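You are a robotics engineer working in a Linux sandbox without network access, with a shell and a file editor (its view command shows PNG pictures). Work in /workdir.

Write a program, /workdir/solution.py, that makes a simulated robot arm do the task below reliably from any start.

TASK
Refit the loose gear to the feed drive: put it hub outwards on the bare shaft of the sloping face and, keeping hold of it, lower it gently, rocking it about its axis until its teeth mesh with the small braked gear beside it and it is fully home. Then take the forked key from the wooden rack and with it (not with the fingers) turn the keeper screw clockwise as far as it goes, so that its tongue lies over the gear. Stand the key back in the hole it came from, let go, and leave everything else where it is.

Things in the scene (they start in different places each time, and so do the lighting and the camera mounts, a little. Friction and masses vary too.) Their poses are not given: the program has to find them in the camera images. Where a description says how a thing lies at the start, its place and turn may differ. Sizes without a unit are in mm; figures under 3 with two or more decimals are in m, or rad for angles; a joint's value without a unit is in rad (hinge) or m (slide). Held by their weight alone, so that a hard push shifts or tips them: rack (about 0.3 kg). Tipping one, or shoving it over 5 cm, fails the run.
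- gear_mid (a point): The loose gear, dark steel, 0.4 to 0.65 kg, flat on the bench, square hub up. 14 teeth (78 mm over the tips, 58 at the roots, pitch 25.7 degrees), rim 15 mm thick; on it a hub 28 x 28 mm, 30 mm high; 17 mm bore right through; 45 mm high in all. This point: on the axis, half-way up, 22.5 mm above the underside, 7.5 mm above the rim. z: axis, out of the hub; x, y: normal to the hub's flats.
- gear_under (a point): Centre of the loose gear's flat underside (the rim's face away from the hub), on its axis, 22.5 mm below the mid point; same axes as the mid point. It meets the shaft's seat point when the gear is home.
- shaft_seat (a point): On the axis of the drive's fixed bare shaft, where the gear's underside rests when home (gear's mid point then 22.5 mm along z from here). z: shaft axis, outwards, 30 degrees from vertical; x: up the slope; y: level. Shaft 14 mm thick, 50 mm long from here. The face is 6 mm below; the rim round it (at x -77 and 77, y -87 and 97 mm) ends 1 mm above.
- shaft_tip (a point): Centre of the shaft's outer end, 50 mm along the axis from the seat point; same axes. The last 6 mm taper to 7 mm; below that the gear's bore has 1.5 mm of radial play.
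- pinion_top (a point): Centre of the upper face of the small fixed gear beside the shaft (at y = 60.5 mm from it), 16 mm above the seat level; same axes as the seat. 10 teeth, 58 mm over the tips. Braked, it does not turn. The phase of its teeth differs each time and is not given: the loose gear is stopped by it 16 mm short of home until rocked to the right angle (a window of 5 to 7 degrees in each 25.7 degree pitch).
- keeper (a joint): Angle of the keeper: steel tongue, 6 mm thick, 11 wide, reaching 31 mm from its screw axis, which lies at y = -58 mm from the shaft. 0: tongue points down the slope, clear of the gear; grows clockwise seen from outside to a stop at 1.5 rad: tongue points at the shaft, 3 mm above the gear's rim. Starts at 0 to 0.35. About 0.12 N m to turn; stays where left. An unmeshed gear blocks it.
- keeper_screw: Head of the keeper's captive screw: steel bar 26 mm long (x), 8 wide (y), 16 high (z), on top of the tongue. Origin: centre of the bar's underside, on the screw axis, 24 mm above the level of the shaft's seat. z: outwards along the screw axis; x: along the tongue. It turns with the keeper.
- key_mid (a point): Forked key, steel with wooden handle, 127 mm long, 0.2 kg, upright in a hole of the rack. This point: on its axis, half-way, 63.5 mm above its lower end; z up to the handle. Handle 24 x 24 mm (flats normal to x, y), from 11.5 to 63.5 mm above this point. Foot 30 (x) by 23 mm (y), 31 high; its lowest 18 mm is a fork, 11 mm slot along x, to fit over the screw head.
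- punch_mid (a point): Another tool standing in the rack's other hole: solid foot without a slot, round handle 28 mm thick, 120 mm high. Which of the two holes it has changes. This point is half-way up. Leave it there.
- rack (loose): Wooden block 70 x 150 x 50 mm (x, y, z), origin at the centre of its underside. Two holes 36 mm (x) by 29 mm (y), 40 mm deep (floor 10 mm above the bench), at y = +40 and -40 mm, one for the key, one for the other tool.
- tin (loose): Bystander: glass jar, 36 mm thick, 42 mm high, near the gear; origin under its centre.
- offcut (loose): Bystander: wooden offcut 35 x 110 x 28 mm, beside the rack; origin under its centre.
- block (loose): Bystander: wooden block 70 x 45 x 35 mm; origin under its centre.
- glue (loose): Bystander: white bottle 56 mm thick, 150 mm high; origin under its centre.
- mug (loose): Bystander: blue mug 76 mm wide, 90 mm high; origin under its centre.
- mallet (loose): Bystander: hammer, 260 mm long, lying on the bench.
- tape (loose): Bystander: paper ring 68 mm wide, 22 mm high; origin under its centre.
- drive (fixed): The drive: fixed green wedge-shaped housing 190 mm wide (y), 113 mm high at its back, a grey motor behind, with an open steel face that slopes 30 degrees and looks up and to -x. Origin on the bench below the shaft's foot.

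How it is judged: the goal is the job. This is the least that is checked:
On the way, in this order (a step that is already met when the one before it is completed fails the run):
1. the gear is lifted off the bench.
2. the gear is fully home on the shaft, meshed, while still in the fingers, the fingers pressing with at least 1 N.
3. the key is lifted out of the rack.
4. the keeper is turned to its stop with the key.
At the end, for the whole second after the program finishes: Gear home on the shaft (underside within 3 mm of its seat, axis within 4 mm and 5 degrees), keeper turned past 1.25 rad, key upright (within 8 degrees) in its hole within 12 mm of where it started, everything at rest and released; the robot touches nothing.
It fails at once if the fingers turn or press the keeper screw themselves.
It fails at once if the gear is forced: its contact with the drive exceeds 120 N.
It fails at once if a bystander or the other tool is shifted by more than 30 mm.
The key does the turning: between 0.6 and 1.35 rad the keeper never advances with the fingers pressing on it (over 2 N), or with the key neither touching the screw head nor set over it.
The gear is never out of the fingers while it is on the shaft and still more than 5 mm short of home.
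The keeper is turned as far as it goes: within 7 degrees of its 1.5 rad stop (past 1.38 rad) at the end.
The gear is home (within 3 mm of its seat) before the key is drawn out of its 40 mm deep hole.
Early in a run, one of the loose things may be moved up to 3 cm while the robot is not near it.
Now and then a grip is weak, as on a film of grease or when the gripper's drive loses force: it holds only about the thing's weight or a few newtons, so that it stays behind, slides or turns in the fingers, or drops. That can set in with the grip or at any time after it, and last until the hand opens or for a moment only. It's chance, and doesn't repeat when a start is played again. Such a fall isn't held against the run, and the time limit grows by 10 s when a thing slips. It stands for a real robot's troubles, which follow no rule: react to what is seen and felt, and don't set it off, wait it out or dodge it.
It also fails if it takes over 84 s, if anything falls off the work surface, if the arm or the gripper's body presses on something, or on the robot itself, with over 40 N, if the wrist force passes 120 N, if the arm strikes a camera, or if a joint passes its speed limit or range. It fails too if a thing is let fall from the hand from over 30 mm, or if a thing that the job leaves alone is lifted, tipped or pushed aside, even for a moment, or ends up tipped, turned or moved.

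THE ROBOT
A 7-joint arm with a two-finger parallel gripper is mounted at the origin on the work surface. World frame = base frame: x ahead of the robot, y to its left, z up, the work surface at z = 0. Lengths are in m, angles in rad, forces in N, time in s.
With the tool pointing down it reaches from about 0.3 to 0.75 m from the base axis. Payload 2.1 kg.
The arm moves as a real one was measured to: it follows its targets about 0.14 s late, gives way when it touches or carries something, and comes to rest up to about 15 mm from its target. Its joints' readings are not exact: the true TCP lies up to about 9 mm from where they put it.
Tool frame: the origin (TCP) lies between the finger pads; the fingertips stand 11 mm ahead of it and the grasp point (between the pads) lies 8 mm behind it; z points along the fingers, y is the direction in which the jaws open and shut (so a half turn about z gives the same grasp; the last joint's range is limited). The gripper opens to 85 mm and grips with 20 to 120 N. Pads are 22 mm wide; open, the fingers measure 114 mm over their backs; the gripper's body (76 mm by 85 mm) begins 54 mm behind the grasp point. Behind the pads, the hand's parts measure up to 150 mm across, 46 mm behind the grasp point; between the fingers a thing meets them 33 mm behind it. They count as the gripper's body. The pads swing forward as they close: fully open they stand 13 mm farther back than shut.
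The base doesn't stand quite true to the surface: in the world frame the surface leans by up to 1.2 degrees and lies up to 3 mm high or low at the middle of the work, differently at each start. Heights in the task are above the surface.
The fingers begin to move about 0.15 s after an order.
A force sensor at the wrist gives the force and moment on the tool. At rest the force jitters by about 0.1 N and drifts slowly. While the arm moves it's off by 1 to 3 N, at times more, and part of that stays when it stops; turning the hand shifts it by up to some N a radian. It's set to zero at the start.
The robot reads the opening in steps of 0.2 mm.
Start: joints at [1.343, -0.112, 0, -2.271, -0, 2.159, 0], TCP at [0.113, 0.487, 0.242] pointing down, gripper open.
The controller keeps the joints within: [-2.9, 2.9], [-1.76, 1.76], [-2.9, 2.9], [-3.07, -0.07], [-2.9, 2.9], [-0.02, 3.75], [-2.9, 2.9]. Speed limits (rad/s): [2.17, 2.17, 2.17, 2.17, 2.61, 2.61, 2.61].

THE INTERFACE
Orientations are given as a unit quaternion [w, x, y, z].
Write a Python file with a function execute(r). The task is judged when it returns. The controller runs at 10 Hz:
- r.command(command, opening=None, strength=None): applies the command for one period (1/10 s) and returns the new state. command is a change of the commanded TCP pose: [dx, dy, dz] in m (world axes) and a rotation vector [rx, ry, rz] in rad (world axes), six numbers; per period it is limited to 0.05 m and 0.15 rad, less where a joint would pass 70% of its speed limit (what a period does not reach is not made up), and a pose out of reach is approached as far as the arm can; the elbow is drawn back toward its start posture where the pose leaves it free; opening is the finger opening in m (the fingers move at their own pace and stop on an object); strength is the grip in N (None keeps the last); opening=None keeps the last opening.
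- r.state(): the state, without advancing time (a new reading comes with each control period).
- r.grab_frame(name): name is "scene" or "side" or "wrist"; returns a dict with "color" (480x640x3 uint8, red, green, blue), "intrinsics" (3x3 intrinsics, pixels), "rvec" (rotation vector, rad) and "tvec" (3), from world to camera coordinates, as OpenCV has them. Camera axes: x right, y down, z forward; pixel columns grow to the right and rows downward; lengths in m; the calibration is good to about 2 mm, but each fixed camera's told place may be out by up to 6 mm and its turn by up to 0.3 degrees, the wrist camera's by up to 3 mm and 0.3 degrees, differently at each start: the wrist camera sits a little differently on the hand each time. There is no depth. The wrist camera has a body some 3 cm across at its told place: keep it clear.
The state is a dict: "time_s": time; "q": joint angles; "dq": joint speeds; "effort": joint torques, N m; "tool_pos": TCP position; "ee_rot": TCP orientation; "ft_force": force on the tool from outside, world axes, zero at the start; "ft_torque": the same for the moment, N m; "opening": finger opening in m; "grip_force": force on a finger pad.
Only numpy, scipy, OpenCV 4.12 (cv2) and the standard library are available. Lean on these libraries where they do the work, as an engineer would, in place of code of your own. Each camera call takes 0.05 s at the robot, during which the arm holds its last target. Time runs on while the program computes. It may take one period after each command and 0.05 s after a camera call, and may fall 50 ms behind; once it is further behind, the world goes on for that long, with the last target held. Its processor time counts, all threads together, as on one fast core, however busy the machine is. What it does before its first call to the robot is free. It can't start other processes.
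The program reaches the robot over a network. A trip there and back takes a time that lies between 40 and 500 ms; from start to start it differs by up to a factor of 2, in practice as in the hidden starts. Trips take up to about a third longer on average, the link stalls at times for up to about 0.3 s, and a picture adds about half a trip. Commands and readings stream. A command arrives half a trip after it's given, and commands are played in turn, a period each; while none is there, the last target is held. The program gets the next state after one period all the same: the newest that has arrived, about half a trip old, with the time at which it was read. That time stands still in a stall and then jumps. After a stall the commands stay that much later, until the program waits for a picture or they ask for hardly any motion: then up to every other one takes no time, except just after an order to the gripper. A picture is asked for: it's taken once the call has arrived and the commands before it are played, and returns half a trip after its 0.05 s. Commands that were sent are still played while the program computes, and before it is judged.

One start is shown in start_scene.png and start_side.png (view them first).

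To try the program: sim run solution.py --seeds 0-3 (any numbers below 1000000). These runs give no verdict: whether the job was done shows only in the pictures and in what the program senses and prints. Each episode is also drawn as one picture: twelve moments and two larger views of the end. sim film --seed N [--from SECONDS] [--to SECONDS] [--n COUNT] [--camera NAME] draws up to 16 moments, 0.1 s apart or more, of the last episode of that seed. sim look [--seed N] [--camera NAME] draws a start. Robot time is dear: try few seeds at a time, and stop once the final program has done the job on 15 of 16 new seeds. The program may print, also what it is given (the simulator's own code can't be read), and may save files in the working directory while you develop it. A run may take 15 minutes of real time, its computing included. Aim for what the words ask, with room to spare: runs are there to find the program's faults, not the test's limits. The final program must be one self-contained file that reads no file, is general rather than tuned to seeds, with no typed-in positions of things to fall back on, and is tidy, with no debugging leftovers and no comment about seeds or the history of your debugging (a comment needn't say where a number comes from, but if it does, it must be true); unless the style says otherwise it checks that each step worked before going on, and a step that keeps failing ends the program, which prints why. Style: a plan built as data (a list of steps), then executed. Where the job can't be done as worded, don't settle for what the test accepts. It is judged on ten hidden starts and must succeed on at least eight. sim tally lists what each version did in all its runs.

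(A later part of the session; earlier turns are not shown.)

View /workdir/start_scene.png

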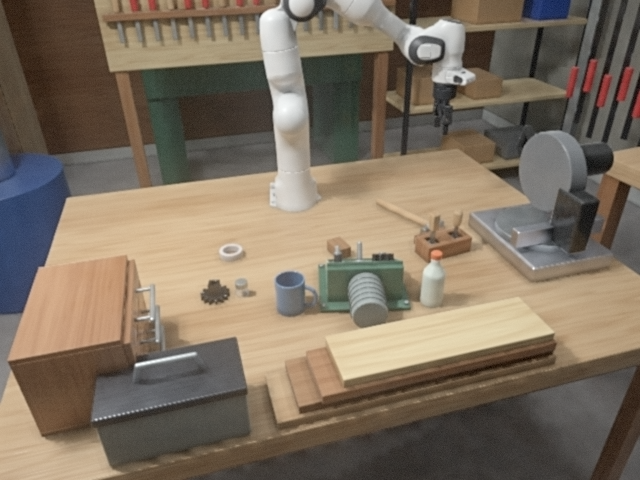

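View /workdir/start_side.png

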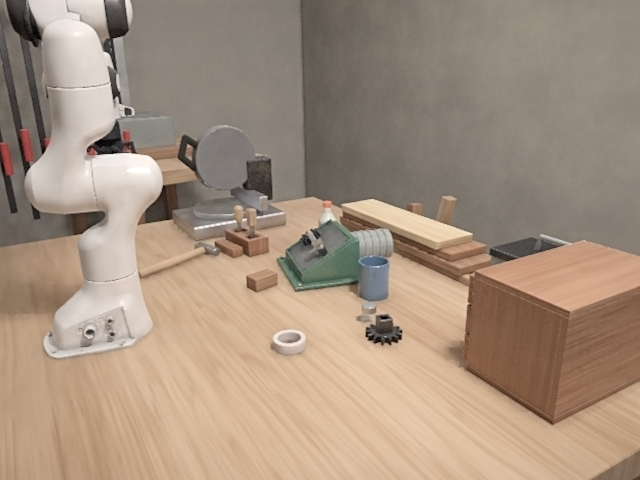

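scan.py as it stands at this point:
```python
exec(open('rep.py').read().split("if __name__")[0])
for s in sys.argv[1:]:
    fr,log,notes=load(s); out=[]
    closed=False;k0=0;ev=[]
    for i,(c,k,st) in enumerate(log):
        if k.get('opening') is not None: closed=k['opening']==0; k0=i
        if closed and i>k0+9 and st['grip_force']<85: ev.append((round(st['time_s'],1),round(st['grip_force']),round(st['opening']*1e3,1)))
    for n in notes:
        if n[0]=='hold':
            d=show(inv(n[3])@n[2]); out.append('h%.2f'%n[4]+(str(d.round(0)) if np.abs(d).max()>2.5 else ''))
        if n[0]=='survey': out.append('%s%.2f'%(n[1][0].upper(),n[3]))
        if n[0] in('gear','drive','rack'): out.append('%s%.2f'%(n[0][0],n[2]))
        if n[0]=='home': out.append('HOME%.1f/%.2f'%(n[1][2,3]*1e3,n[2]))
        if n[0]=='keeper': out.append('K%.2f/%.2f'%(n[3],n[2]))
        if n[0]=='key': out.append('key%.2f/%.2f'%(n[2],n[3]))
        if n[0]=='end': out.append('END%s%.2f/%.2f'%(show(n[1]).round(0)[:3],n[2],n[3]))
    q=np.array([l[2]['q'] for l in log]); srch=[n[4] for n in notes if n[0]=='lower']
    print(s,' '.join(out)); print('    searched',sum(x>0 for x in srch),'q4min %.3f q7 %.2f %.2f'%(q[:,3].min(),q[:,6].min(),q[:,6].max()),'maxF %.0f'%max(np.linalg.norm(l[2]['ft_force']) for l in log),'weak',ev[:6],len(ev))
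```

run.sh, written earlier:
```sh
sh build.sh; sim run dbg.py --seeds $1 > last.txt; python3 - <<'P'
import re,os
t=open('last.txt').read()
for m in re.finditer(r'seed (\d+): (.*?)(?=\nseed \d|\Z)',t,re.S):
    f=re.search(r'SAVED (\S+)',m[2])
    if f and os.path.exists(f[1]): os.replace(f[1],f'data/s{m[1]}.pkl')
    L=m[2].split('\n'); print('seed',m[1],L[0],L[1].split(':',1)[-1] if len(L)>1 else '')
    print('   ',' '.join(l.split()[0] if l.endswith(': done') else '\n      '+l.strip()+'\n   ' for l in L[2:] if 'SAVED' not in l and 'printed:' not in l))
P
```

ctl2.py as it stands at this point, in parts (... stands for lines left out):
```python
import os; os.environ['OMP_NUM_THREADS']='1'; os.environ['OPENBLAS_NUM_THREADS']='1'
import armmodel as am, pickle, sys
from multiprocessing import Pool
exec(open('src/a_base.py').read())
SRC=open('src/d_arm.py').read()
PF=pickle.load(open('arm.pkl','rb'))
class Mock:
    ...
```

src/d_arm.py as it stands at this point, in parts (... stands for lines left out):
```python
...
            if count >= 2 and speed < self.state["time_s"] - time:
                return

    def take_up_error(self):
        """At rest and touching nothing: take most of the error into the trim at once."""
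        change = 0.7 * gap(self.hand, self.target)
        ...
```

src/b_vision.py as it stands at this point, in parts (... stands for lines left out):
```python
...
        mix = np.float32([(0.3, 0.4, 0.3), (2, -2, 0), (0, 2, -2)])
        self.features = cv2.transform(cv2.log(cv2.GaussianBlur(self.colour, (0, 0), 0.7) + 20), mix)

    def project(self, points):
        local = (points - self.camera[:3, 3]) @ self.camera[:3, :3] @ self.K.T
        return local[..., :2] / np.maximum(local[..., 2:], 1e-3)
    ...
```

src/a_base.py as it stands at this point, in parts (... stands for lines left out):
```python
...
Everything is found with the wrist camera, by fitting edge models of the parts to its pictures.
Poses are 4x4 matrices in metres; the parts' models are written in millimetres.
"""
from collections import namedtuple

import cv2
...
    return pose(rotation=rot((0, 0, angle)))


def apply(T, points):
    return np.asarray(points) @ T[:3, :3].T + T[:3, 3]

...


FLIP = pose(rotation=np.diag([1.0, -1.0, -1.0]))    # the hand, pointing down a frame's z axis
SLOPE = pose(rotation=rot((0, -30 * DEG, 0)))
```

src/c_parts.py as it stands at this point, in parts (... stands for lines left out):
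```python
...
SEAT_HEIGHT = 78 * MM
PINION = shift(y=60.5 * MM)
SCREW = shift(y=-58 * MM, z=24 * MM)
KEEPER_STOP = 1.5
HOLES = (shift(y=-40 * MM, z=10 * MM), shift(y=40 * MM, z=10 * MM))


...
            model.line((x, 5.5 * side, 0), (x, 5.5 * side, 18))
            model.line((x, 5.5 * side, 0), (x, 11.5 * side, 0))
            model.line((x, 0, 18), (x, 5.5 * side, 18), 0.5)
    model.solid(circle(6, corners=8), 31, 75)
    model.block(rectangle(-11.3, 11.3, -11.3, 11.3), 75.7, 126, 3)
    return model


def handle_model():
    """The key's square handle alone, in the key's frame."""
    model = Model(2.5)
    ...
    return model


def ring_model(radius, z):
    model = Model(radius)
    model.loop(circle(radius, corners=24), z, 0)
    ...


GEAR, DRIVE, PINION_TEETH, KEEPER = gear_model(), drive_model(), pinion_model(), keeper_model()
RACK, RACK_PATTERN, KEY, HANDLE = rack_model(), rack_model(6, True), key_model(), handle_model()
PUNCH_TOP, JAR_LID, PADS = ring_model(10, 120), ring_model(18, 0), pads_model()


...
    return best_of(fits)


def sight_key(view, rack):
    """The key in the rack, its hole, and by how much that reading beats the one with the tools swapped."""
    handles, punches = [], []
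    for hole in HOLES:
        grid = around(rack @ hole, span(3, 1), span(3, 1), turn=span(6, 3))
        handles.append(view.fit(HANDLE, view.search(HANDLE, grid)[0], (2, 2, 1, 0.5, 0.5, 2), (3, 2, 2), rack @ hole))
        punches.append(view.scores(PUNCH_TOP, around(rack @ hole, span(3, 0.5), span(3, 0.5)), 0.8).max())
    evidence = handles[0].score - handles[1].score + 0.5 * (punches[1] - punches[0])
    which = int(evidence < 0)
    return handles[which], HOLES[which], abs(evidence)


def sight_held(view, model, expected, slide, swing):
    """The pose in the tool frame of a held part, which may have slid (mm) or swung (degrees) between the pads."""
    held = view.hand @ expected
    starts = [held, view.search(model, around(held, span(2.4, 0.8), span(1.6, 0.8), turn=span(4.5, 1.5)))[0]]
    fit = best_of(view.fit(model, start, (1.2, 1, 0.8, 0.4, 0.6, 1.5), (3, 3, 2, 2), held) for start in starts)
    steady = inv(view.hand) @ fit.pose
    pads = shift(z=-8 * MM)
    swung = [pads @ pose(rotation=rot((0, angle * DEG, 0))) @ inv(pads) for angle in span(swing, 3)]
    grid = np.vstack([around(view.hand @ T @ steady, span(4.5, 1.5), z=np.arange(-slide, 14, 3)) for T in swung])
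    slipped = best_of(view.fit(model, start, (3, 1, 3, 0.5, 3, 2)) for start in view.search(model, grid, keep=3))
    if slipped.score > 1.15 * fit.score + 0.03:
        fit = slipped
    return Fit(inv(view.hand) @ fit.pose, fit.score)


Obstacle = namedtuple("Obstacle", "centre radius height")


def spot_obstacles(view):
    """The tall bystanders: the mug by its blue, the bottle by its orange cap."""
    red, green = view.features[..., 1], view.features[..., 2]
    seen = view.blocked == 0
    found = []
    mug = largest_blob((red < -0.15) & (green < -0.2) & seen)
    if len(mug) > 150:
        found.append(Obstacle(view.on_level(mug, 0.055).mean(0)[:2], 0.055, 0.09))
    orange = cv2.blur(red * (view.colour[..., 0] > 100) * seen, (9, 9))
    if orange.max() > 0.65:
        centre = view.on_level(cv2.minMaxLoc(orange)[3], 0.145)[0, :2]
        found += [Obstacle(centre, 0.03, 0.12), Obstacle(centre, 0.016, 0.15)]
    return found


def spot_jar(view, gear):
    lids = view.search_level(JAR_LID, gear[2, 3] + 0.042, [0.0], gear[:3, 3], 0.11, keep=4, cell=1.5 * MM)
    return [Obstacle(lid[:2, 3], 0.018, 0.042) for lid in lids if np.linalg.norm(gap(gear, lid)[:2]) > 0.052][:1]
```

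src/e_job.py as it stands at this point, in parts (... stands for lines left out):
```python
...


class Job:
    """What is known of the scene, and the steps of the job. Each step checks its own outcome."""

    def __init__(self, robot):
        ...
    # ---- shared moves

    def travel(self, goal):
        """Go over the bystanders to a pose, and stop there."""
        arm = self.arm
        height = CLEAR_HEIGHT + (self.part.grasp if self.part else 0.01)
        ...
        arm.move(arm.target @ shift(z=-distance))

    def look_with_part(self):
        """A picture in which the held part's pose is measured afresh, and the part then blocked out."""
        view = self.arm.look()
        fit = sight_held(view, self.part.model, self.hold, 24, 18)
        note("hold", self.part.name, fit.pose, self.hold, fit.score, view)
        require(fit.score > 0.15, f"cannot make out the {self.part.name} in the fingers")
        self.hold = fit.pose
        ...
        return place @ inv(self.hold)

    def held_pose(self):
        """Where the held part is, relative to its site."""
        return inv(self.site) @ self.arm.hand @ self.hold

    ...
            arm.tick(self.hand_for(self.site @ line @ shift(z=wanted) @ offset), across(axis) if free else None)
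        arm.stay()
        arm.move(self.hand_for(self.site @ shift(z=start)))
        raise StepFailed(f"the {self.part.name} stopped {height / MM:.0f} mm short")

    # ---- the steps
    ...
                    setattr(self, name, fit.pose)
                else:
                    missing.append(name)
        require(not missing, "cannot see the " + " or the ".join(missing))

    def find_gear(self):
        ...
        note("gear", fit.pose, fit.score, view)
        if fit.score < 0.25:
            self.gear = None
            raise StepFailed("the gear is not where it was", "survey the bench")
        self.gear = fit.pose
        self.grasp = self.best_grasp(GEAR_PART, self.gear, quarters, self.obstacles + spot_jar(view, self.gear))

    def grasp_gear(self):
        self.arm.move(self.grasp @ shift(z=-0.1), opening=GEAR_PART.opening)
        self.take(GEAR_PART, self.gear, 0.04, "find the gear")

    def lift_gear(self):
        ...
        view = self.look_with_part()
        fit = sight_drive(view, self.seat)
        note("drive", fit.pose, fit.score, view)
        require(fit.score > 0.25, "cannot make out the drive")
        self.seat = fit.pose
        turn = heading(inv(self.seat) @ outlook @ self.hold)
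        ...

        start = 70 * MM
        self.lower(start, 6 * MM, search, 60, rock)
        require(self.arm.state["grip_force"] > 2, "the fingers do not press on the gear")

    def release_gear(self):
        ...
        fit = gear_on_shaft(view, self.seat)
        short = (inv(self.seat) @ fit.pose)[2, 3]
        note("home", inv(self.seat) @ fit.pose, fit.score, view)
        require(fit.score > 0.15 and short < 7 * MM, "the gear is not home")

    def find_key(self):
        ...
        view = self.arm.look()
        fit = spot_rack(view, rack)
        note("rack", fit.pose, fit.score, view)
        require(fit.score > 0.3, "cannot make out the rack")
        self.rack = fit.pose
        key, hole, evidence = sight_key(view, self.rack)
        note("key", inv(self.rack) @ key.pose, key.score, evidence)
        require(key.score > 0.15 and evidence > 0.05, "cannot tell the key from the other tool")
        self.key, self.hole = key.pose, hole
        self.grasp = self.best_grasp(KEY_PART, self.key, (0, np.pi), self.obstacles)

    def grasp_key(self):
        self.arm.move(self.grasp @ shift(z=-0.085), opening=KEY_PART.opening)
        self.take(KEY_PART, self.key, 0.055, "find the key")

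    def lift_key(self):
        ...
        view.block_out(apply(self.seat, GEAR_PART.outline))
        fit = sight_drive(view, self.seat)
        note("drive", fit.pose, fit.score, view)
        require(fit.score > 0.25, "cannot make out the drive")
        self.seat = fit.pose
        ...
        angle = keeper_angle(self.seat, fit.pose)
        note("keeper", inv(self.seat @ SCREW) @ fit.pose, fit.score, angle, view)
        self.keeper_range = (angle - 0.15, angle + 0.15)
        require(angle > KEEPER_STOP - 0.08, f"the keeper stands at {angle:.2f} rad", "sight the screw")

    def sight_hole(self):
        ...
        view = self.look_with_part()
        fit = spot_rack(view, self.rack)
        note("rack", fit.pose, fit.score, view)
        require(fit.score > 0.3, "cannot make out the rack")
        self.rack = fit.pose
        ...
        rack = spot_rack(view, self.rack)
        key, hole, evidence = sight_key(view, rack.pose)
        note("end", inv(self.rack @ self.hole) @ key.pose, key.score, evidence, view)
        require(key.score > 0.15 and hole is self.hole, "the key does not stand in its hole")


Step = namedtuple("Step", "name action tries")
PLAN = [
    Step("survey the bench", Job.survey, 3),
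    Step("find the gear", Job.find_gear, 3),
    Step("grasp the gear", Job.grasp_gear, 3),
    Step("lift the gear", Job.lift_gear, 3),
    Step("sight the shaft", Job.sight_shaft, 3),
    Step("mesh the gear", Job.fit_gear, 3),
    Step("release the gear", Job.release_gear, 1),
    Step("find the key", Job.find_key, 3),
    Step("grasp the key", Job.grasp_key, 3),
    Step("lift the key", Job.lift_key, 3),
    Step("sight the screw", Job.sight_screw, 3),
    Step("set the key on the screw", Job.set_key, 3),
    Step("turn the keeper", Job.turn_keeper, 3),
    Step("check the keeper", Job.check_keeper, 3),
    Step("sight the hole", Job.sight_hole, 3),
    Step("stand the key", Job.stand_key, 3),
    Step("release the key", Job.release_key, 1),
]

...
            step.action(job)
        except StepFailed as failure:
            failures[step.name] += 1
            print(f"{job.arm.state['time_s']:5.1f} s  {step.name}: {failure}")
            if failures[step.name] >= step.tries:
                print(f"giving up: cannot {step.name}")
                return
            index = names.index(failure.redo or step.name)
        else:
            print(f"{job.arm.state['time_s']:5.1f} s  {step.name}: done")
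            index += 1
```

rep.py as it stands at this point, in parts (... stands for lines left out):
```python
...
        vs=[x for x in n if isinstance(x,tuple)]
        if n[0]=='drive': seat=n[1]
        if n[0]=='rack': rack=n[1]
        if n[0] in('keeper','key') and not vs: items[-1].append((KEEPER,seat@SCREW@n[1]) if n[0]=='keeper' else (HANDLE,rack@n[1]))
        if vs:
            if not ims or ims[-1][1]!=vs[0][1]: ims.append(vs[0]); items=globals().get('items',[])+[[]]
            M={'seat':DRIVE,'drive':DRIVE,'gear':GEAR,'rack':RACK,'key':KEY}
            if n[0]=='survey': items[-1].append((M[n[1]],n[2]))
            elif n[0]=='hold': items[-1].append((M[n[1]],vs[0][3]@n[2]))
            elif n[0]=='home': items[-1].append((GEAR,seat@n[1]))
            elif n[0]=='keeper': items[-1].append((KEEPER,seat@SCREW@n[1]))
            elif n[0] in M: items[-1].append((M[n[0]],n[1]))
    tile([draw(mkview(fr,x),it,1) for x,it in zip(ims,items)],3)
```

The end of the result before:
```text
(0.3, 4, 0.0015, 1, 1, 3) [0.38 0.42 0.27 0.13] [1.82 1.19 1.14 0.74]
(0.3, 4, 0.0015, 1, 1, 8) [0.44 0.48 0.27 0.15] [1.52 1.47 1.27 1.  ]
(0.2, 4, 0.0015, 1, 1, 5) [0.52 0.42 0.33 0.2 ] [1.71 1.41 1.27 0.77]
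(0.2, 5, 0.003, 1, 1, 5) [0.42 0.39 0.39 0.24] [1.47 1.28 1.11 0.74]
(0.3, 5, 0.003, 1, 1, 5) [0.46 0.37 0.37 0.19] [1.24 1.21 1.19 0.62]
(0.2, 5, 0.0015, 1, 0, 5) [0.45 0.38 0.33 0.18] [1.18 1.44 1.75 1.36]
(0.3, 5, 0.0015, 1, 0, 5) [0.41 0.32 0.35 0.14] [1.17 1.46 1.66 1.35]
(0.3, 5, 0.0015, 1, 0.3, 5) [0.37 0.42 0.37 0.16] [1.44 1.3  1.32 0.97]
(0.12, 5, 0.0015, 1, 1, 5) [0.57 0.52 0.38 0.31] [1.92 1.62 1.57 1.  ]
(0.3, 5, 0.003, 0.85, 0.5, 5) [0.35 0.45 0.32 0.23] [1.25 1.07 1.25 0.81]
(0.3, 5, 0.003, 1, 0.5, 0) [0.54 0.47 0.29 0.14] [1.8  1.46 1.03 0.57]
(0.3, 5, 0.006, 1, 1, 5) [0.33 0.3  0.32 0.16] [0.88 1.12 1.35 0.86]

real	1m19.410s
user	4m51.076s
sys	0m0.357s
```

```bash
cd /workdir; python3 - <<'E'
s=open('src/d_arm.py').read()
s=s.replace("LAG = 4 ","LAG = 5 ").replace("/ 0.0015","/ 0.005")
s=s.replace('''    def take_up_error''','''    def settle(self, correct):
        """Feed the error back until the hand is within a millimetre of its target, or time is up."""
        good = 0
        for _ in range(12):
            self.tick(correct=correct)
            good = good + 1 if np.linalg.norm((correct @ gap(self.hand, self.target))[:3]) < MM else 0
            if good == 2:
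                return

    def take_up_error''')
open('src/d_arm.py','w').write(s)

s=open('src/b_vision.py').read()
s=s.replace('''    def project(self''','''    def relative_to(self, frame):
        """The same picture, with `frame` in place of the world."""
        view = copy.copy(self)
        view.camera, view.hand = inv(frame) @ self.camera, inv(frame) @ self.hand
        return view

    def project(self''')
open('src/b_vision.py','w').write(s)
s=open('src/a_base.py').read()
s=s.replace("from collections","import copy\nfrom collections")
s=s.replace('''def apply(T''','''def pitch(angle):
    return pose(rotation=rot((0, angle, 0)))


def apply(T''').replace("SLOPE = pose(rotation=rot((0, -30 * DEG, 0)))","SLOPE = pitch(-30 * DEG)")
open('src/a_base.py','w').write(s)

s=open('src/c_parts.py').read()
a=s.index("def handle_model"); b=s.index("def ring_model")
s=s[:a]+'''def lying_key_pattern():
    """The outline of a key that lies along x, seen from above, about its middle."""
    model = Model(5)
    model.loop(rectangle(-63.5, -32.5, -13, 13), 0)
    model.loop(rectangle(12.5, 63, -11.6, 11.6), 0)
    for y in (-6, 6):
        model.line((-32.5, y, 0), (12.5, y, 0))
    return model


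def square_handle():
    """Points (mm) whose convex hull is the key's handle, with its rounded edges."""
    ball = np.vstack([at_height(circle(3 * np.cos(up), corners=12), 3 * np.sin(up)) for up in span(90, 30) * DEG])
    core = np.vstack([at_height(rectangle(-8.6, 8.6, -8.6, 8.6), z) for z in (80, 124)])
    return (core[:, None] + ball).reshape(-1, 3)


def round_handle():
    """The same for the other tool's handle."""
    rings = ((8.6, 68.5), (14, 86), (14, 111), (10, 120))
    return np.vstack([at_height(circle(radius, corners=16), z) for radius, z in rings])


'''+s[b:]
s=s.replace("RACK, RACK_PATTERN, KEY, HANDLE = rack_model(), rack_model(6, True), key_model(), handle_model()\nPUNCH_TOP, JAR_LID, PADS = ring_model(10, 120), ring_model(18, 0), pads_model()",
"RACK, RACK_PATTERN, KEY, LYING_KEY = rack_model(), rack_model(6, True), key_model(), lying_key_pattern()\nSQUARE_HANDLE, ROUND_HANDLE = square_handle(), round_handle()\nJAR_LID, PADS = ring_model(18, 0), pads_model()")
s=s.replace("    model.solid(circle(6, corners=8), 31, 75)\n","    model.solid(circle(6, corners=8), 31, 75)\n")
a=s.index("def sight_key"); b=s.index("Obstacle = ")
s=s[:a]+'''def sight_key(view, rack):
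    """The key in the rack, its hole, and by how much that reading beats the one with the tools swapped."""
    keys, squareness = [], []
    for hole in HOLES:
        place = rack @ hole
        grid = around(place, span(3.6, 0.6), span(3.6, 0.6))
        square, round_ = (view.silhouette(handle, place) for handle in (SQUARE_HANDLE, ROUND_HANDLE))
        squareness.append(view.scores(square, grid, 0.8).max() - view.scores(round_, grid, 0.8).max())
        keys.append(view.fit(square, view.search(square, grid, 0.8)[0], (2, 2, 0.5, 0.3, 0.3, 1.5), (2, 2), place))
    which = int(np.argmax(squareness))
    return keys[which], which, abs(squareness[0] - squareness[1])


def fit_leaning(view, model, upright, leans, spread, **grid):
    """The best fit of a part that stands at about a pose, but may lean by any of these rotation vectors."""
    starts = [view.search(model, around(upright @ pose(rotation=rot(vector)), **grid))[0] for vector in leans]
    starts.sort(key=lambda T: -view.scores(model, T[None], 1.6)[0])
    return best_of(view.fit(model, start, spread, (6, 4, 3, 2, 2)) for start in starts[:4])


def leans_up_to(limit, step):
    return [(x * DEG, y * DEG, 0) for x in span(limit, step) for y in span(limit, step) if np.hypot(x, y) <= limit]


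def gear_on_face(view, seat):
    """A gear that has fallen on the drive, hub outwards, and may lean on something there."""
    rough = view.search(GEAR, around(seat, span(48, 3), span(57, 3), (0,), span(10, 5)), 2.5)[0]
    fit = fit_leaning(view, GEAR, rough, leans_up_to(30, 10), (5, 5, 8, 8, 8, 5),
                      x=span(8, 2), y=span(8, 2), z=(-6, 6), turn=span(10, 5))
    return fit_gear(view, fit.pose, (3, 3, 5, 4, 4, 5))


def standing_key(view, place):
    """A key that was left standing or leaning at a place: in its hole or on the screw."""
    return fit_leaning(view, KEY, place, leans_up_to(16, 4), (2, 2, 3, 3, 3, 4),
                       x=span(6, 2), y=span(2, 2), turn=span(7, 7))


def lying_key(view, plane, near, radius):
    """A key that lies on a plane, on any of its four sides."""
    flat = view.relative_to(plane)
    starts = flat.search_level(LYING_KEY, 0.02, np.arange(72) * 5 * DEG, apply(inv(plane), near), radius, 6, 2 * MM)
    fits = []
    for start in starts:
        for side, height in ((0, 13.5 * MM), (np.pi / 2, 11.7 * MM)):
            lying = plane @ start @ shift(-63.5 * MM, 0, height - 0.02) @ pitch(np.pi / 2) @ spin(side)
            foot = view.project(apply(lying, [[(0, 0, z * MM) for z in (21, 25, 29)]]))
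            if np.abs(np.median(sample(view.features, foot)[0, :, 1])) < 0.2:         # steel is colourless
                fits.append(view.fit(KEY, lying, (4, 4, 5, 3, 3, 2), (7, 5, 4, 3, 2, 2)))
    return best_of(fits)


def sight_held(view, model, expected):
    """The pose in the tool frame of a held part, which may have slid or swung between the pads."""
    held = view.hand @ expected
    starts = [held, view.search(model, around(held, span(2.4, 0.8), span(1.6, 0.8), turn=span(4.5, 1.5)))[0]]
    fit = best_of(view.fit(model, start, (1.2, 1, 0.8, 0.4, 0.6, 1.5), (3, 3, 2, 2), held) for start in starts)
    steady, pads = inv(view.hand) @ fit.pose, shift(z=-8 * MM)
    slides = around(view.hand, span(6, 1.5), z=np.arange(-15, 28, 3))
    grid = np.vstack([slides @ pads @ pitch(angle * DEG) @ inv(pads) @ steady for angle in span(33, 3)])
    slipped = best_of(view.fit(model, start, (3, 1, 3, 0.5, 3, 2)) for start in view.search(model, grid, keep=3))
    if slipped.score > 1.15 * fit.score + 0.03:
        fit = slipped
    return Fit(inv(view.hand) @ fit.pose, fit.score)


'''+s[b:]
s=s.replace("KEEPER_STOP = 1.5\n","KEEPER_STOP = np.pi / 2                        # as seen: from straight down the slope to the shaft\n")
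open('src/c_parts.py','w').write(s)
E
cat > src/e_job.py <<'E'
# ---------------------------------------------------------------- the job

OVERVIEWS = [shift(0.45, y, z) @ FLIP for y, z in ((0.02, 0.53), (0.25, 0.45), (-0.2, 0.45))]
CLEAR_HEIGHT = 0.175                           # what is carried passes above everything on the bench
GRIP_FORCE, OPENING = 100, 46 * MM
FORK_PLAY = 7 * DEG                            # the key turns this far each way before it drives the screw

# `grasp` is the TCP's height on the part; `find` and `put_down` name the steps to go to after a slip.
Part = namedtuple("Part", "name model width weight grasp outline find put_down")
GEAR_PART = Part("gear", GEAR, 27 * MM, 5.0, 30 * MM, prism(circle(41), 0, 15),
                 "look for the fallen gear", "put the gear down")
KEY_PART = Part("key", KEY, 23.5 * MM, 1.9, 97 * MM, prism(rectangle(-17, 17, -13, 13), 0, 127),
                "look for the fallen key", "sight the hole")

# The hand as balls: centre in the tool frame and radius. The last is the camera.
HAND_SHAPE = [((0, side * y, z), radius) for side in (-1, 1)
              for y, z, radius in ((0.029, 0, 0.011), (0.03, -0.02, 0.012), (0.05, -0.055, 0.025))]
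HAND_SHAPE += [((0, 0, -0.1), 0.047), ((0, 0, -0.16), 0.055), ((-0.083, 0.021, -0.135), 0.03)]


def require(condition, why, redo=None):
    if not condition:
        raise StepFailed(why, redo)


def clearance(hand, obstacles):
    """The least distance between the hand and the bystanders, up to 3 cm."""
    least = 0.03
    for centre, radius in HAND_SHAPE:
        x, y, z = apply(hand, centre)
        for thing in obstacles:
            beside = np.hypot(*(thing.centre - (x, y))) - thing.radius
            least = min(least, (np.hypot(max(beside, 0), z - thing.height) if z > thing.height else beside) - radius)
    return least


def raised(hand, z):
    return shift(z=max(0.0, z - hand[2, 3])) @ hand


def above(point, height):
    """A hand pose that looks down on a point of the bench."""
    return shift(*point[:2], height) @ spin(0.5 * np.arctan2(point[1], point[0])) @ shift(x=0.015) @ FLIP


def circling(first, growth, largest):
    """A search on a widening circle; sizes in mm."""
    def search(height, tick):
        radius = min(first + growth * tick, largest) * MM
        return shift(radius * np.cos(0.6 * tick), radius * np.sin(0.6 * tick))
    return search


class Job:
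    """What is known of the scene, and the steps of the job. Each step checks its own outcome."""

    def __init__(self, robot):
        self.arm = Arm(robot)
        self.seat = self.gear = self.rack = self.key = self.screw = None
        self.key_hole = None                   # index in HOLES
        self.gear_rest = None                  # where the gear lay on the bench
        self.obstacles = []
        self.grasp = None                      # the hand's pose for the next grasp
        self.part = self.hold = None           # the part in the fingers, and its pose in the tool frame
        self.site = None                       # where that part is to go
        self.lost_at = None                    # its pose when it slipped out
        self.keeper_range = (0.0, 0.46)
        self.gear_home = self.keeper_turned = False
        self.attempt = 0                       # how often the present step has failed

    # ---- moving

    def travel(self, goal):
        """Go over the bystanders to a pose, and stop there."""
        arm = self.arm
        waypoints = []
        if np.linalg.norm(gap(arm.target, goal)[:2]) > 0.07:
            for end in (arm.target, goal):
                hanging = end[2, 3] - (end @ self.hold)[2, 3] if self.part else 0.0
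                over = raised(end, CLEAR_HEIGHT + max(hanging, 0.01))
                if over[2, 3] > end[2, 3] + 2 * MM:
                    waypoints.append(over)
        arm.move(*waypoints, goal)
        arm.come_to_rest()
        arm.take_up_error()

    def glide(self, goal, speed):
        """Move in a straight line, feeding back the errors across it."""
        arm, start = self.arm, self.arm.target
        step = gap(start, goal)
        distance = np.linalg.norm(step[:3])
        count = int(distance / speed) + 1
        for k in range(1, count + 1):
            arm.tick(moved(start, step * k / count), across(step[:3] / distance) if k >= LAG - 1 else None)

    def easiest(self, hands, obstacles=()):
        """Of several poses for the hand, the one that is clear of bystanders and easy to reach."""
        def cost(hand):
            outward = np.linalg.norm(apply(hand, HAND_SHAPE[-1][0])[:2] - 0.7 * self.seat[:2, 3])
            room = clearance(hand, [*self.obstacles, *obstacles])
            return self.arm.strain(raised(hand, 0.2), hand) - 2500 * room + 100 * outward
        return min(hands, key=cost)

    # ---- holding

    def take(self, part, place, standoff):
        """Come down along the fingers and close them on a part."""
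        arm, axis = self.arm, self.grasp[:3, 2]
        arm.move(self.grasp @ shift(z=-standoff - 0.035), self.grasp @ shift(z=-standoff), opening=OPENING)
        self.glide(self.grasp, 6 * MM)
        arm.wait(LAG - 2, across(axis))
        for _ in range(10):
            if np.linalg.norm(gap(arm.hand, self.grasp)[:3]) < 2 * MM or arm.state["ft_force"] @ axis < -8:
                break
            arm.tick(correct=np.eye(6))
        ahead = (inv(self.grasp) @ arm.hand)[:3, 3] * (1, 0, 1)       # the pads centre the part along y
        arm.grip(0.0, GRIP_FORCE)
        self.part, self.hold = part, shift(*-ahead) @ inv(self.grasp) @ place
        if abs(arm.state["opening"] - part.width) > 2.5 * MM or arm.state["grip_force"] < 15:
            self.lost_at = place
            self.let_go(standoff)
            raise StepFailed(f"the fingers have no firm grip on the {part.name}'s flats", part.find)
        arm.load, arm.watch = part.weight, self.check_grip

    def check_grip(self):
        part = self.part
        if self.arm.state["opening"] < part.width - 5 * MM:
            self.lost_at = self.arm.hand @ self.hold
            self.let_go(0.06)
            raise StepFailed(f"the {part.name} slipped out of the fingers", part.find)

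    def let_go(self, distance):
        arm = self.arm
        self.part, arm.watch, arm.load = None, None, 0.0
        arm.stay()
        arm.grip(OPENING)
        arm.move(arm.target @ shift(z=-distance))

    def look_with_part(self):
        """A picture in which the held part's pose is measured afresh, and the part then blocked out.

        Also tells whether the part has slipped in the fingers since the last one.
        """
        view = self.arm.look()
        self.check_grip()
        fit = sight_held(view, self.part.model, self.hold)
        note("hold", self.part.name, fit.pose, self.hold, fit.score, view)
        slipped = fit.score < 0.17
        if not slipped:
            change = gap(self.hold, fit.pose)
            slipped = np.linalg.norm(change[:3]) > 8 * MM or np.linalg.norm(change[3:5]) > 6 * DEG
            self.hold = fit.pose
        view.block_out(apply(view.hand @ self.hold, self.part.outline))
        return view, slipped

    def look_with_firm_part(self):
        view, slipped = self.look_with_part()
        require(not slipped, f"the {self.part.name} has slipped in the fingers", self.part.put_down)
        require(self.arm.state["grip_force"] > 15, "the grip has lost its force", self.part.put_down)
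        return view

    def hand_for(self, place):
        return place @ inv(self.hold)

    def held_pose(self):
        """Where the held part is, relative to its site."""
        return inv(self.site) @ self.arm.hand @ self.hold

    def aim_at(self, place, period):
        """Make a place the site, turned by the whole periods that ask the least turn of the hand."""
        turn = heading(inv(place) @ self.arm.target @ self.hold)
        self.site = place @ spin(turn - wrap(turn, period))

    def lower(self, start, bottom, speed, search, patience, redo, sway=None, in_view=True):
        """Lower the held part along the z axis of its site until it is felt to rest within `bottom` of it.

        Where it comes to rest too early, it is pressed on lightly and moved about by
        `search(height, tick)` until it goes on.
        """
        arm, axis = self.arm, self.site[:3, 2]
        if self.held_pose()[2, 3] > start:
            arm.move(*(self.hand_for(self.site @ shift(z=z)) for z in (start + 10 * MM, start)))
            arm.come_to_rest()
            arm.settle(across(axis))
        else:
            arm.come_to_rest()
        free_force = arm.state["ft_force"] @ axis
        line, wanted, heights = np.eye(4), self.held_pose()[2, 3], []
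        stuck_at, searched, touched = None, 0, False
        for tick in range(150):
            now = self.held_pose()
            height, push = now[2, 3], arm.state["ft_force"] @ axis - free_force
            heights += [height] * arm.fresh
            still = len(heights) > LAG and heights[-3] - height < 0.7 * MM
            if stuck_at is None and (push > 8 or still and (push > 3 or height - wanted > 11 * MM)):
                arm.tick(self.hand_for(self.site @ line @ shift(z=height - 3 * MM)))
                if in_view:
                    self.look_with_part()
                height = self.held_pose()[2, 3]
                if height < bottom:
                    return
                stuck_at, wanted, searched, touched = height, height - 3 * MM, 0, True
            elif stuck_at is not None and height < stuck_at - 2.5 * MM:
                line, stuck_at, heights = shift(*now[:2, 3]) @ spin(heading(now)), None, []
            if stuck_at is None:
                wanted -= speed if wanted > 4 * MM else MM
                offset = sway(height, tick) if sway else np.eye(4)
            else:
                wanted = np.clip(wanted + 0.12 * MM * np.clip(push - 3, -3, 6), height - 9 * MM, height)
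                searched += 1
                offset = search(stuck_at, searched)
            if searched > patience or wanted < -35 * MM:
                break
            note("lower", arm.state["time_s"], now, wanted, searched, push, arm.state)
            free = not touched and height > 0.4 * start
            arm.tick(self.hand_for(self.site @ line @ shift(z=wanted) @ offset), across(axis) if free else None)
        arm.stay()
        self.glide(shift(*axis * max(start + 10 * MM - height, 10 * MM)) @ arm.target, 5 * MM)
        raise StepFailed(f"the {self.part.name} stopped {height / MM:.0f} mm short", redo)

    def sight_seat(self, view):
        fit = sight_drive(view, self.seat)
        note("drive", fit.pose, fit.score, view)
        require(fit.score > 0.25, "cannot make out the drive")
        self.seat = fit.pose

    def sight_rack(self, view):
        fit = spot_rack(view, self.rack)
        note("rack", fit.pose, fit.score, view)
        require(fit.score > 0.26, "cannot make out the rack")
        self.rack = fit.pose

    # ---- the steps with the gear

    def survey(self):
        arm = self.arm
        if arm.mount is None:
            arm.look()
        arm.move(OVERVIEWS[self.attempt % len(OVERVIEWS)])
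        arm.come_to_rest()
        view = arm.look()
        self.obstacles = self.obstacles or spot_obstacles(view)
        missing = []
        for name, spot, least in (("seat", spot_drive, 0.25), ("gear", spot_gear, 0.125), ("rack", spot_rack, 0.26)):
            if getattr(self, name) is None:
                fit = spot(view)
                note("survey", name, fit.pose, fit.score, view)
                if fit.score > least:
                    setattr(self, name, fit.pose)
                else:
                    missing.append(name)
        require(not missing, "cannot see the " + " or the ".join(missing))

    def choose_gear_grasp(self, obstacles):
        hands = [self.gear @ spin(k * np.pi / 2) @ shift(z=GEAR_PART.grasp) @ FLIP for k in range(4)]
        self.grasp = self.easiest(hands, obstacles)

    def find_gear(self):
        self.travel(above(self.gear[:3, 3], 0.15))
        view = self.arm.look()
        fit = spot_gear(view, self.gear[:3, 3])
        note("gear", fit.pose, fit.score, view)
        if fit.score < 0.22:
            self.gear = None
            raise StepFailed("the gear is not where it seemed to be", "survey the bench")
        self.gear = self.gear_rest = fit.pose
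        self.choose_gear_grasp(spot_jar(view, self.gear))

    def grasp_gear(self):
        self.take(GEAR_PART, self.gear, 0.045)

    def lift_gear(self):
        arm = self.arm
        self.glide(arm.target @ shift(z=-0.02), 5 * MM)
        arm.move(arm.target @ shift(z=-0.03))
        arm.come_to_rest()
        self.look_with_firm_part()

    def sight_shaft(self):
        self.travel(self.seat @ shift(0.04, 0, 0.08 + GEAR_PART.grasp) @ FLIP)
        view = self.look_with_firm_part()
        self.sight_seat(view)
        self.aim_at(self.seat @ spin(meshing_turn(view, self.seat)), GEAR_PITCH)

    def mesh_gear(self):
        def search(height, tick):
            if height > 30 * MM:               # on the shaft's tip
                return circling(3, 0.4, 11)(height, tick)
            return spin(min(4 + 0.4 * tick, 17) * DEG * np.sin(2.4 * np.sqrt(tick + 6) - 5.9))

        def rock(height, tick):
            return spin(2 * DEG * np.sin(0.9 * tick) * (14 * MM < height < 32 * MM))

        self.lower(60 * MM, 6 * MM, 2 * MM, search, 60, "sight the shaft", rock)
        require(self.arm.state["grip_force"] > 1.5, "the fingers do not press on the gear", GEAR_PART.find)

    def release_gear(self):
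        self.lost_at = self.arm.hand @ self.hold
        self.let_go(0.07)
        self.arm.come_to_rest()
        view = self.arm.look()
        self.sight_seat(view)
        fit = gear_on_shaft(view, self.seat)
        note("home", inv(self.seat) @ fit.pose, fit.score, view)
        require(fit.score > 0.17 and (inv(self.seat) @ fit.pose)[2, 3] < 5 * MM, "the gear is not home", GEAR_PART.find)
        self.gear_home = True

    def put_gear_down(self):
        self.aim_at(self.gear_rest, np.pi / 2)
        self.travel(self.hand_for(self.site @ shift(z=0.05)))
        self.look_with_part()
        self.lower(20 * MM, 40 * MM, 3 * MM, None, 0, None, in_view=False)
        self.gear = self.gear_rest
        self.let_go(0.06)

    def find_fallen_gear(self):
        """It may be on the shaft, elsewhere on the drive, or on the bench."""
        if self.part:
            self.lost_at = self.arm.hand @ self.hold
            self.let_go(0.06)
        point = self.lost_at[:3, 3]
        if np.linalg.norm(point[:2] - self.seat[:2, 3]) < 0.13:
            self.travel(self.seat @ shift(0.02, 0, 0.14) @ FLIP)
            view = self.arm.look()
            self.sight_seat(view)
            fit = gear_on_shaft(view, self.seat)
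            note("gear", fit.pose, fit.score, view)
            if fit.score > 0.25:
                self.gear = fit.pose
                self.grasp = fit.pose @ spin(wrap(heading(inv(self.seat) @ fit.pose), np.pi / 2)
                                             - heading(inv(self.seat) @ fit.pose)) @ shift(z=GEAR_PART.grasp) @ FLIP
                self.take(GEAR_PART, self.gear, 0.045)
                self.aim_at(self.seat @ spin(heading(inv(self.seat) @ self.gear)), GEAR_PITCH)
                return "mesh the gear"
            fit = gear_on_face(view, self.seat)
            note("gear", fit.pose, fit.score, view)
            if fit.score > 0.22:
                self.gear = fit.pose
                posts = ((0, 0, 0.05), (0, -0.058, 0.04))
                self.choose_gear_grasp([Obstacle(p[:2], 0.015, p[2]) for p in apply(self.seat, posts)])
                return "grasp the gear"
        self.gear = shift(*point[:2], self.gear_rest[2, 3]) if point[2] < 0.08 else None
        return "survey the bench" if self.gear is None else "find the gear"

    # ---- the steps with the key

    def other_tool(self):
        return [Obstacle((self.rack @ HOLES[1 - self.key_hole])[:2, 3], 0.014, 0.13)]

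    def find_key(self):
        square = shift(*self.rack[:3, 3]) @ spin(wrap(heading(self.rack), np.pi))
        self.travel(square @ shift(0.02 - 0.025 * self.attempt, 0.02, 0.2) @ FLIP)
        view = self.arm.look()
        self.sight_rack(view)
        key, hole, evidence = sight_key(view, self.rack)
        note("key", inv(self.rack) @ key.pose, key.score, evidence)
        require(key.score > 0.18 and evidence > 0.12, "cannot tell the key from the other tool")
        self.key, self.key_hole = key.pose, hole
        self.choose_key_grasp()

    def choose_key_grasp(self):
        self.grasp = self.easiest([self.key @ spin(turn) @ shift(z=KEY_PART.grasp) @ FLIP for turn in (0, np.pi)])

    def grasp_key(self):
        self.take(KEY_PART, self.key, 0.052)

    def lift_key(self):
        arm = self.arm
        up = self.key[:3, 2] if lean(self.key) < 50 * DEG else np.array([0, 0, 1])
        self.glide(shift(*0.04 * up) @ arm.target, 6 * MM)
        arm.move(shift(*0.03 * up) @ arm.target)
        arm.come_to_rest()
        self.look_with_firm_part()
        return "sight the hole" if self.keeper_turned else None

    def outlook_at(self, place, height):
        """The hand's pose that holds the key above a place, and a little aside so as not to hide it."""
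        hand = self.hand_for(place @ shift(z=height))
        aside = hand[:3, 0] - place[:3, 2] * (hand[:3, 0] @ place[:3, 2])
        return shift(*0.024 * aside / np.linalg.norm(aside)) @ hand

    def sight_screw(self):
        angle = np.mean(self.keeper_range)

        def cost(screw):
            turning = [self.hand_for(screw @ spin(-k * (KEEPER_STOP + 0.2 - angle) / 2)) for k in range(3)]
            return self.arm.strain(self.outlook_at(screw, 0.04), *turning)

        screw = min((self.seat @ SCREW @ spin(turn - angle) for turn in (0, np.pi)), key=cost)
        self.travel(self.outlook_at(screw, 0.04))
        view = self.look_with_firm_part()
        self.sight_seat(view)
        fit = sight_keeper(view, self.seat, *self.keeper_range)
        note("keeper", inv(self.seat @ SCREW) @ fit.pose, fit.score, keeper_angle(self.seat, fit.pose))
        require(fit.score > 0.15, "cannot make out the screw head")
        self.screw = fit.pose
        self.aim_at(self.screw, np.pi)

    def set_key(self):
        def search(height, tick):
            return (shift(y=min(2 + 0.2 * tick, 8) * MM * np.sin(0.55 * tick))
                    @ spin(min(0.25 * tick, 7) * DEG * np.sin(0.35 * tick)))

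        self.lower(25 * MM, 7 * MM, 1.5 * MM, search, 40, "sight the screw")

    def turn_keeper(self):
        """Turn, with the fork just clear of the tongue, until the stop is felt; then ease off and draw the key."""
        arm, axis = self.arm, self.site[:3, 2]
        centre = self.site @ shift(z=self.held_pose()[2, 3] + 2 * MM)
        to_stop = KEEPER_STOP - keeper_angle(self.seat, self.screw) + FORK_PLAY
        self.keeper_range = (0.0, KEEPER_STOP + 0.1)
        arm.move(self.hand_for(centre))
        free_torque = arm.state["ft_torque"] @ axis
        count = int(5 + 11 * to_stop)
        turns = [to_stop * ease(k / count) for k in range(1, count + 1)] + list(to_stop + np.arange(1, 22) * 0.6 * DEG)
        for turn in turns:
            arm.tick(self.hand_for(centre @ spin(-turn)))
            torque = arm.state["ft_torque"] @ axis - free_torque
            note("turn", arm.state["time_s"], self.held_pose(), 0, torque, arm.state)
            if torque > (0.4 if turn > to_stop else 1.0):
                break
        slack = centre @ spin(heading(self.held_pose()) + 0.8 * FORK_PLAY)
        arm.move(self.hand_for(slack))
        self.glide(self.hand_for(slack @ shift(z=0.024)), 4 * MM)
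        self.site = slack

    def check_keeper(self):
        self.travel(self.outlook_at(self.site, 0.04))
        view, _ = self.look_with_part()
        self.sight_seat(view)
        self.read_keeper(view)
        require(self.keeper_turned, "the keeper is short of its stop", "sight the screw")

    def read_keeper(self, view):
        fit = sight_keeper(view, self.seat, *self.keeper_range)
        angle = keeper_angle(self.seat, fit.pose)
        note("keeper", inv(self.seat @ SCREW) @ fit.pose, fit.score, angle, view)
        require(fit.score > 0.15, "cannot make out the screw head")
        self.keeper_range = (angle - 0.15, angle + 0.15)
        self.keeper_turned = angle > KEEPER_STOP - 0.07

    def sight_hole(self):
        hole = self.rack @ HOLES[self.key_hole]
        hand = self.easiest([self.hand_for(hole @ spin(turn)) for turn in (0, np.pi)], self.other_tool())
        self.travel(self.outlook_at(hand @ self.hold, 0.085))
        view, _ = self.look_with_part()
        self.sight_rack(view)
        self.aim_at(self.rack @ HOLES[self.key_hole], np.pi)

    def stand_key(self):
        self.lower(52 * MM, 26 * MM, 3 * MM, circling(2, 0.25, 7), 30, "sight the hole", in_view=False)

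    def release_key(self):
        self.lost_at = self.arm.hand @ self.hold
        self.let_go(0.09)
        if lean(self.arm.target @ FLIP) > 15 * DEG:
            self.travel(above(self.rack[:3, 3], 0.21))
        self.arm.come_to_rest()
        view = self.arm.look()
        self.sight_rack(view)
        key, hole, evidence = sight_key(view, self.rack)
        note("end", inv(self.rack @ HOLES[self.key_hole]) @ key.pose, key.score, evidence)
        require(key.score > 0.18 and hole == self.key_hole, "the key does not stand in its hole", KEY_PART.find)
        if not self.keeper_turned:
            self.key = key.pose
            self.choose_key_grasp()
            return "grasp the key"

    def find_fallen_key(self):
        """It may stand in its hole or on the screw, or lie on the drive or the bench."""
        point = self.lost_at[:3, 3]
        hole, screw = self.rack @ HOLES[self.key_hole], self.seat @ SCREW
        if np.linalg.norm(point[:2] - hole[:2, 3]) < 0.03:
            self.travel(shift(*hole[:3, 3]) @ spin(wrap(heading(hole), np.pi)) @ shift(z=0.19) @ FLIP)
            view = self.arm.look()
            self.sight_rack(view)
            key, which, _ = sight_key(view, self.rack)
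            note("key", inv(self.rack) @ key.pose, key.score, 0.0)
            if key.score > 0.25 and which == self.key_hole:
                self.key = key.pose
                self.choose_key_grasp()
                return "finish" if self.keeper_turned else "grasp the key"
        planes = [(shift(z=self.rack[2, 3]), 0.22)]
        if np.linalg.norm(point[:2] - self.seat[:2, 3]) < 0.15:
            planes += [(self.seat @ shift(z=z), 0.12) for z in (-0.006, 0.012)]
        self.travel(above(point, 0.3 + 0.05 * self.attempt))
        view = self.arm.look()
        fits = [lying_key(view, plane, point, radius) for plane, radius in planes]
        if np.linalg.norm(point - screw[:3, 3]) < 0.045:
            fits.append(standing_key(view, screw @ spin(heading(inv(screw) @ self.lost_at))))
        fit = best_of(fits)
        note("fallen", fit.pose, fit.score, view)
        require(fit.score > 0.2, "cannot see the key")
        self.key = fit.pose

    def sight_fallen_key(self):
        """A closer look, and a grasp from the handle's end."""
        def grasps():
            if lean(self.key) < 50 * DEG:
                return [self.key @ spin(turn) @ shift(z=KEY_PART.grasp) @ FLIP for turn in (0, np.pi)]
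            side = min((self.key @ spin(k * np.pi / 2) for k in range(4)), key=lambda T: -T[2, 0])
            return [side @ shift(0.005, 0, 0.098) @ pitch(50 * DEG) @ spin(np.pi) @ FLIP]

        self.travel(self.easiest(grasps()) @ shift(z=-0.09))
        view = self.arm.look()
        start = view.search(KEY, around(self.key, span(6, 1.5), span(6, 1.5), span(6, 1.5)))[0]
        fit = view.fit(KEY, start, (3, 3, 3, 2, 2, 2), (5, 4, 3, 2, 2))
        note("fallen", fit.pose, fit.score, view)
        require(fit.score > 0.18, "cannot make out the key", KEY_PART.find)
        self.key = fit.pose
        self.grasp = self.easiest(grasps())


# A step that went well leads to the step it returns, else to its `then`, else to the next in the list.
Step = namedtuple("Step", "name action tries then", defaults=(3, None))
PLAN = [
    Step("survey the bench", Job.survey),
    Step("find the gear", Job.find_gear),
    Step("grasp the gear", Job.grasp_gear),
    Step("lift the gear", Job.lift_gear),
    Step("sight the shaft", Job.sight_shaft),
    Step("mesh the gear", Job.mesh_gear),
    Step("release the gear", Job.release_gear),
    Step("find the key", Job.find_key),
    Step("grasp the key", Job.grasp_key),
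    Step("lift the key", Job.lift_key),
    Step("sight the screw", Job.sight_screw),
    Step("set the key on the screw", Job.set_key),
    Step("turn the keeper", Job.turn_keeper),
    Step("check the keeper", Job.check_keeper),
    Step("sight the hole", Job.sight_hole),
    Step("stand the key", Job.stand_key),
    Step("release the key", Job.release_key, then="finish"),
    # These are reached only after a slip.
    Step("put the gear down", Job.put_gear_down, then="find the gear"),
    Step("look for the fallen gear", Job.find_fallen_gear),
    Step("look for the fallen key", Job.find_fallen_key, tries=2),
    Step("sight the fallen key", Job.sight_fallen_key, tries=2, then="grasp the key"),
]


def execute(r):
    job = Job(r)
    names = [step.name for step in PLAN]
    failures = dict.fromkeys(names, 0)
    name = names[0]
    while name != "finish":
        step = PLAN[names.index(name)]
        job.attempt = failures[name]
        try:
            name = step.action(job) or step.then or names[names.index(name) + 1]
            print(f"{job.arm.state['time_s']:5.1f} s  {step.name}: done")
        except StepFailed as failure:
            print(f"{job.arm.state['time_s']:5.1f} s  {step.name}: {failure}")
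            failures[name] += 1
            if failures[name] >= step.tries:
                print(f"giving up: the step '{name}' keeps failing")
                return
            name = failure.redo or name
    print("the gear is home, the keeper is at its stop and the key stands in its hole")
E
python3 - <<'E'
s=open('/workdir/rep.py').read()
s=s.replace("(HANDLE,rack@n[1])","(KEY,rack@n[1])").replace("'key':KEY}","'key':KEY,'fallen':KEY}")
s=s.replace("            elif n[0] in M:","            elif n[0] in M:")
open('/workdir/rep.py','w').write(s)
E
sed -i "s/l.split()\[0\] if l.endswith(': done')/l.split()[0] if l.endswith(': done') and 'fallen' not in l/" run.sh
sh run.sh 11; sh run.sh 22; sh run.sh 25; python3 scan.py 11 22 25
```

```text
seed 11 ran (59.07 s, 4.72 s of it while the program computed)  {'wrist_N': 33.53, 'joint_speed': 0.6}
    3.5 6.8 9.6 10.9 14.2 20.7 23.1 25.7 28.4 30.1 33.2 40.5 44.5 45.8 50.6 55.4 57.6 
      the gear is home, the keeper is at its stop and the key stands in its hole
   
seed 22 ran (60.43 s, 3.9 s of it while the program computed)  {'wrist_N': 38.18, 'joint_speed': 0.72}
    3.0 6.3 11.3 12.9 17.0 23.9 26.2 28.4 31.7 33.6 36.2 43.1 47.2 48.4 51.8 57.1 58.8 
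      the gear is home, the keeper is at its stop and the key stands in its hole
   
seed 25 ran (62.65 s, 6.99 s of it while the program computed)  {'wrist_N': 9.99, 'joint_speed': 0.55}
    5.6 9.3 13.3 14.7 18.3 24.8 26.9 29.5 32.5 34.3 37.6 44.2 48.7 49.8 54.6 59.3 61.1 
      the gear is home, the keeper is at its stop and the key stands in its hole
   
11 S0.46 G0.18 R0.57 g0.42 h0.53 h0.51 d0.58 h0.43 d0.57 HOME-0.6/0.47 r0.57 key0.66/0.52 h0.46 h0.49 d0.60 K0.38/0.53 h0.45 h0.39 h0.45 d0.61 K1.59/0.43 h0.36 r0.59 r0.60 END[-2.  1.  0.]0.50/0.45
    searched 28 q4min -3.064 q7 -0.67 2.78 maxF 22 weak [] 0
22 S0.45 G0.32 R0.55 g0.48 h0.56 h0.55 d0.56 h0.36 d0.56 HOME-1.7/0.49 r0.63 key0.37/0.37 h0.45 h0.44 d0.57 K0.33/0.58 h0.42 h0.35 h0.37 d0.56 K1.57/0.56 h0.43 r0.61 r0.62 END[ 1. -1.  0.]0.40/0.47
    searched 27 q4min -2.793 q7 -0.88 1.50 maxF 36 weak [] 0
25 S0.48 G0.25 R0.57 g0.42 h0.56 h0.54 d0.53 h0.42 d0.56 HOME-1.0/0.43 r0.58 key0.35/0.27 h0.53 h0.45 d0.55 K0.09/0.47 h0.42 h0.37 h0.43 d0.55 K1.57/0.80 h0.46 r0.61 r0.58 END[-1. -1.  0.]0.47/0.51
    searched 25 q4min -3.058 q7 -0.39 1.70 maxF 9 weak [] 0
```

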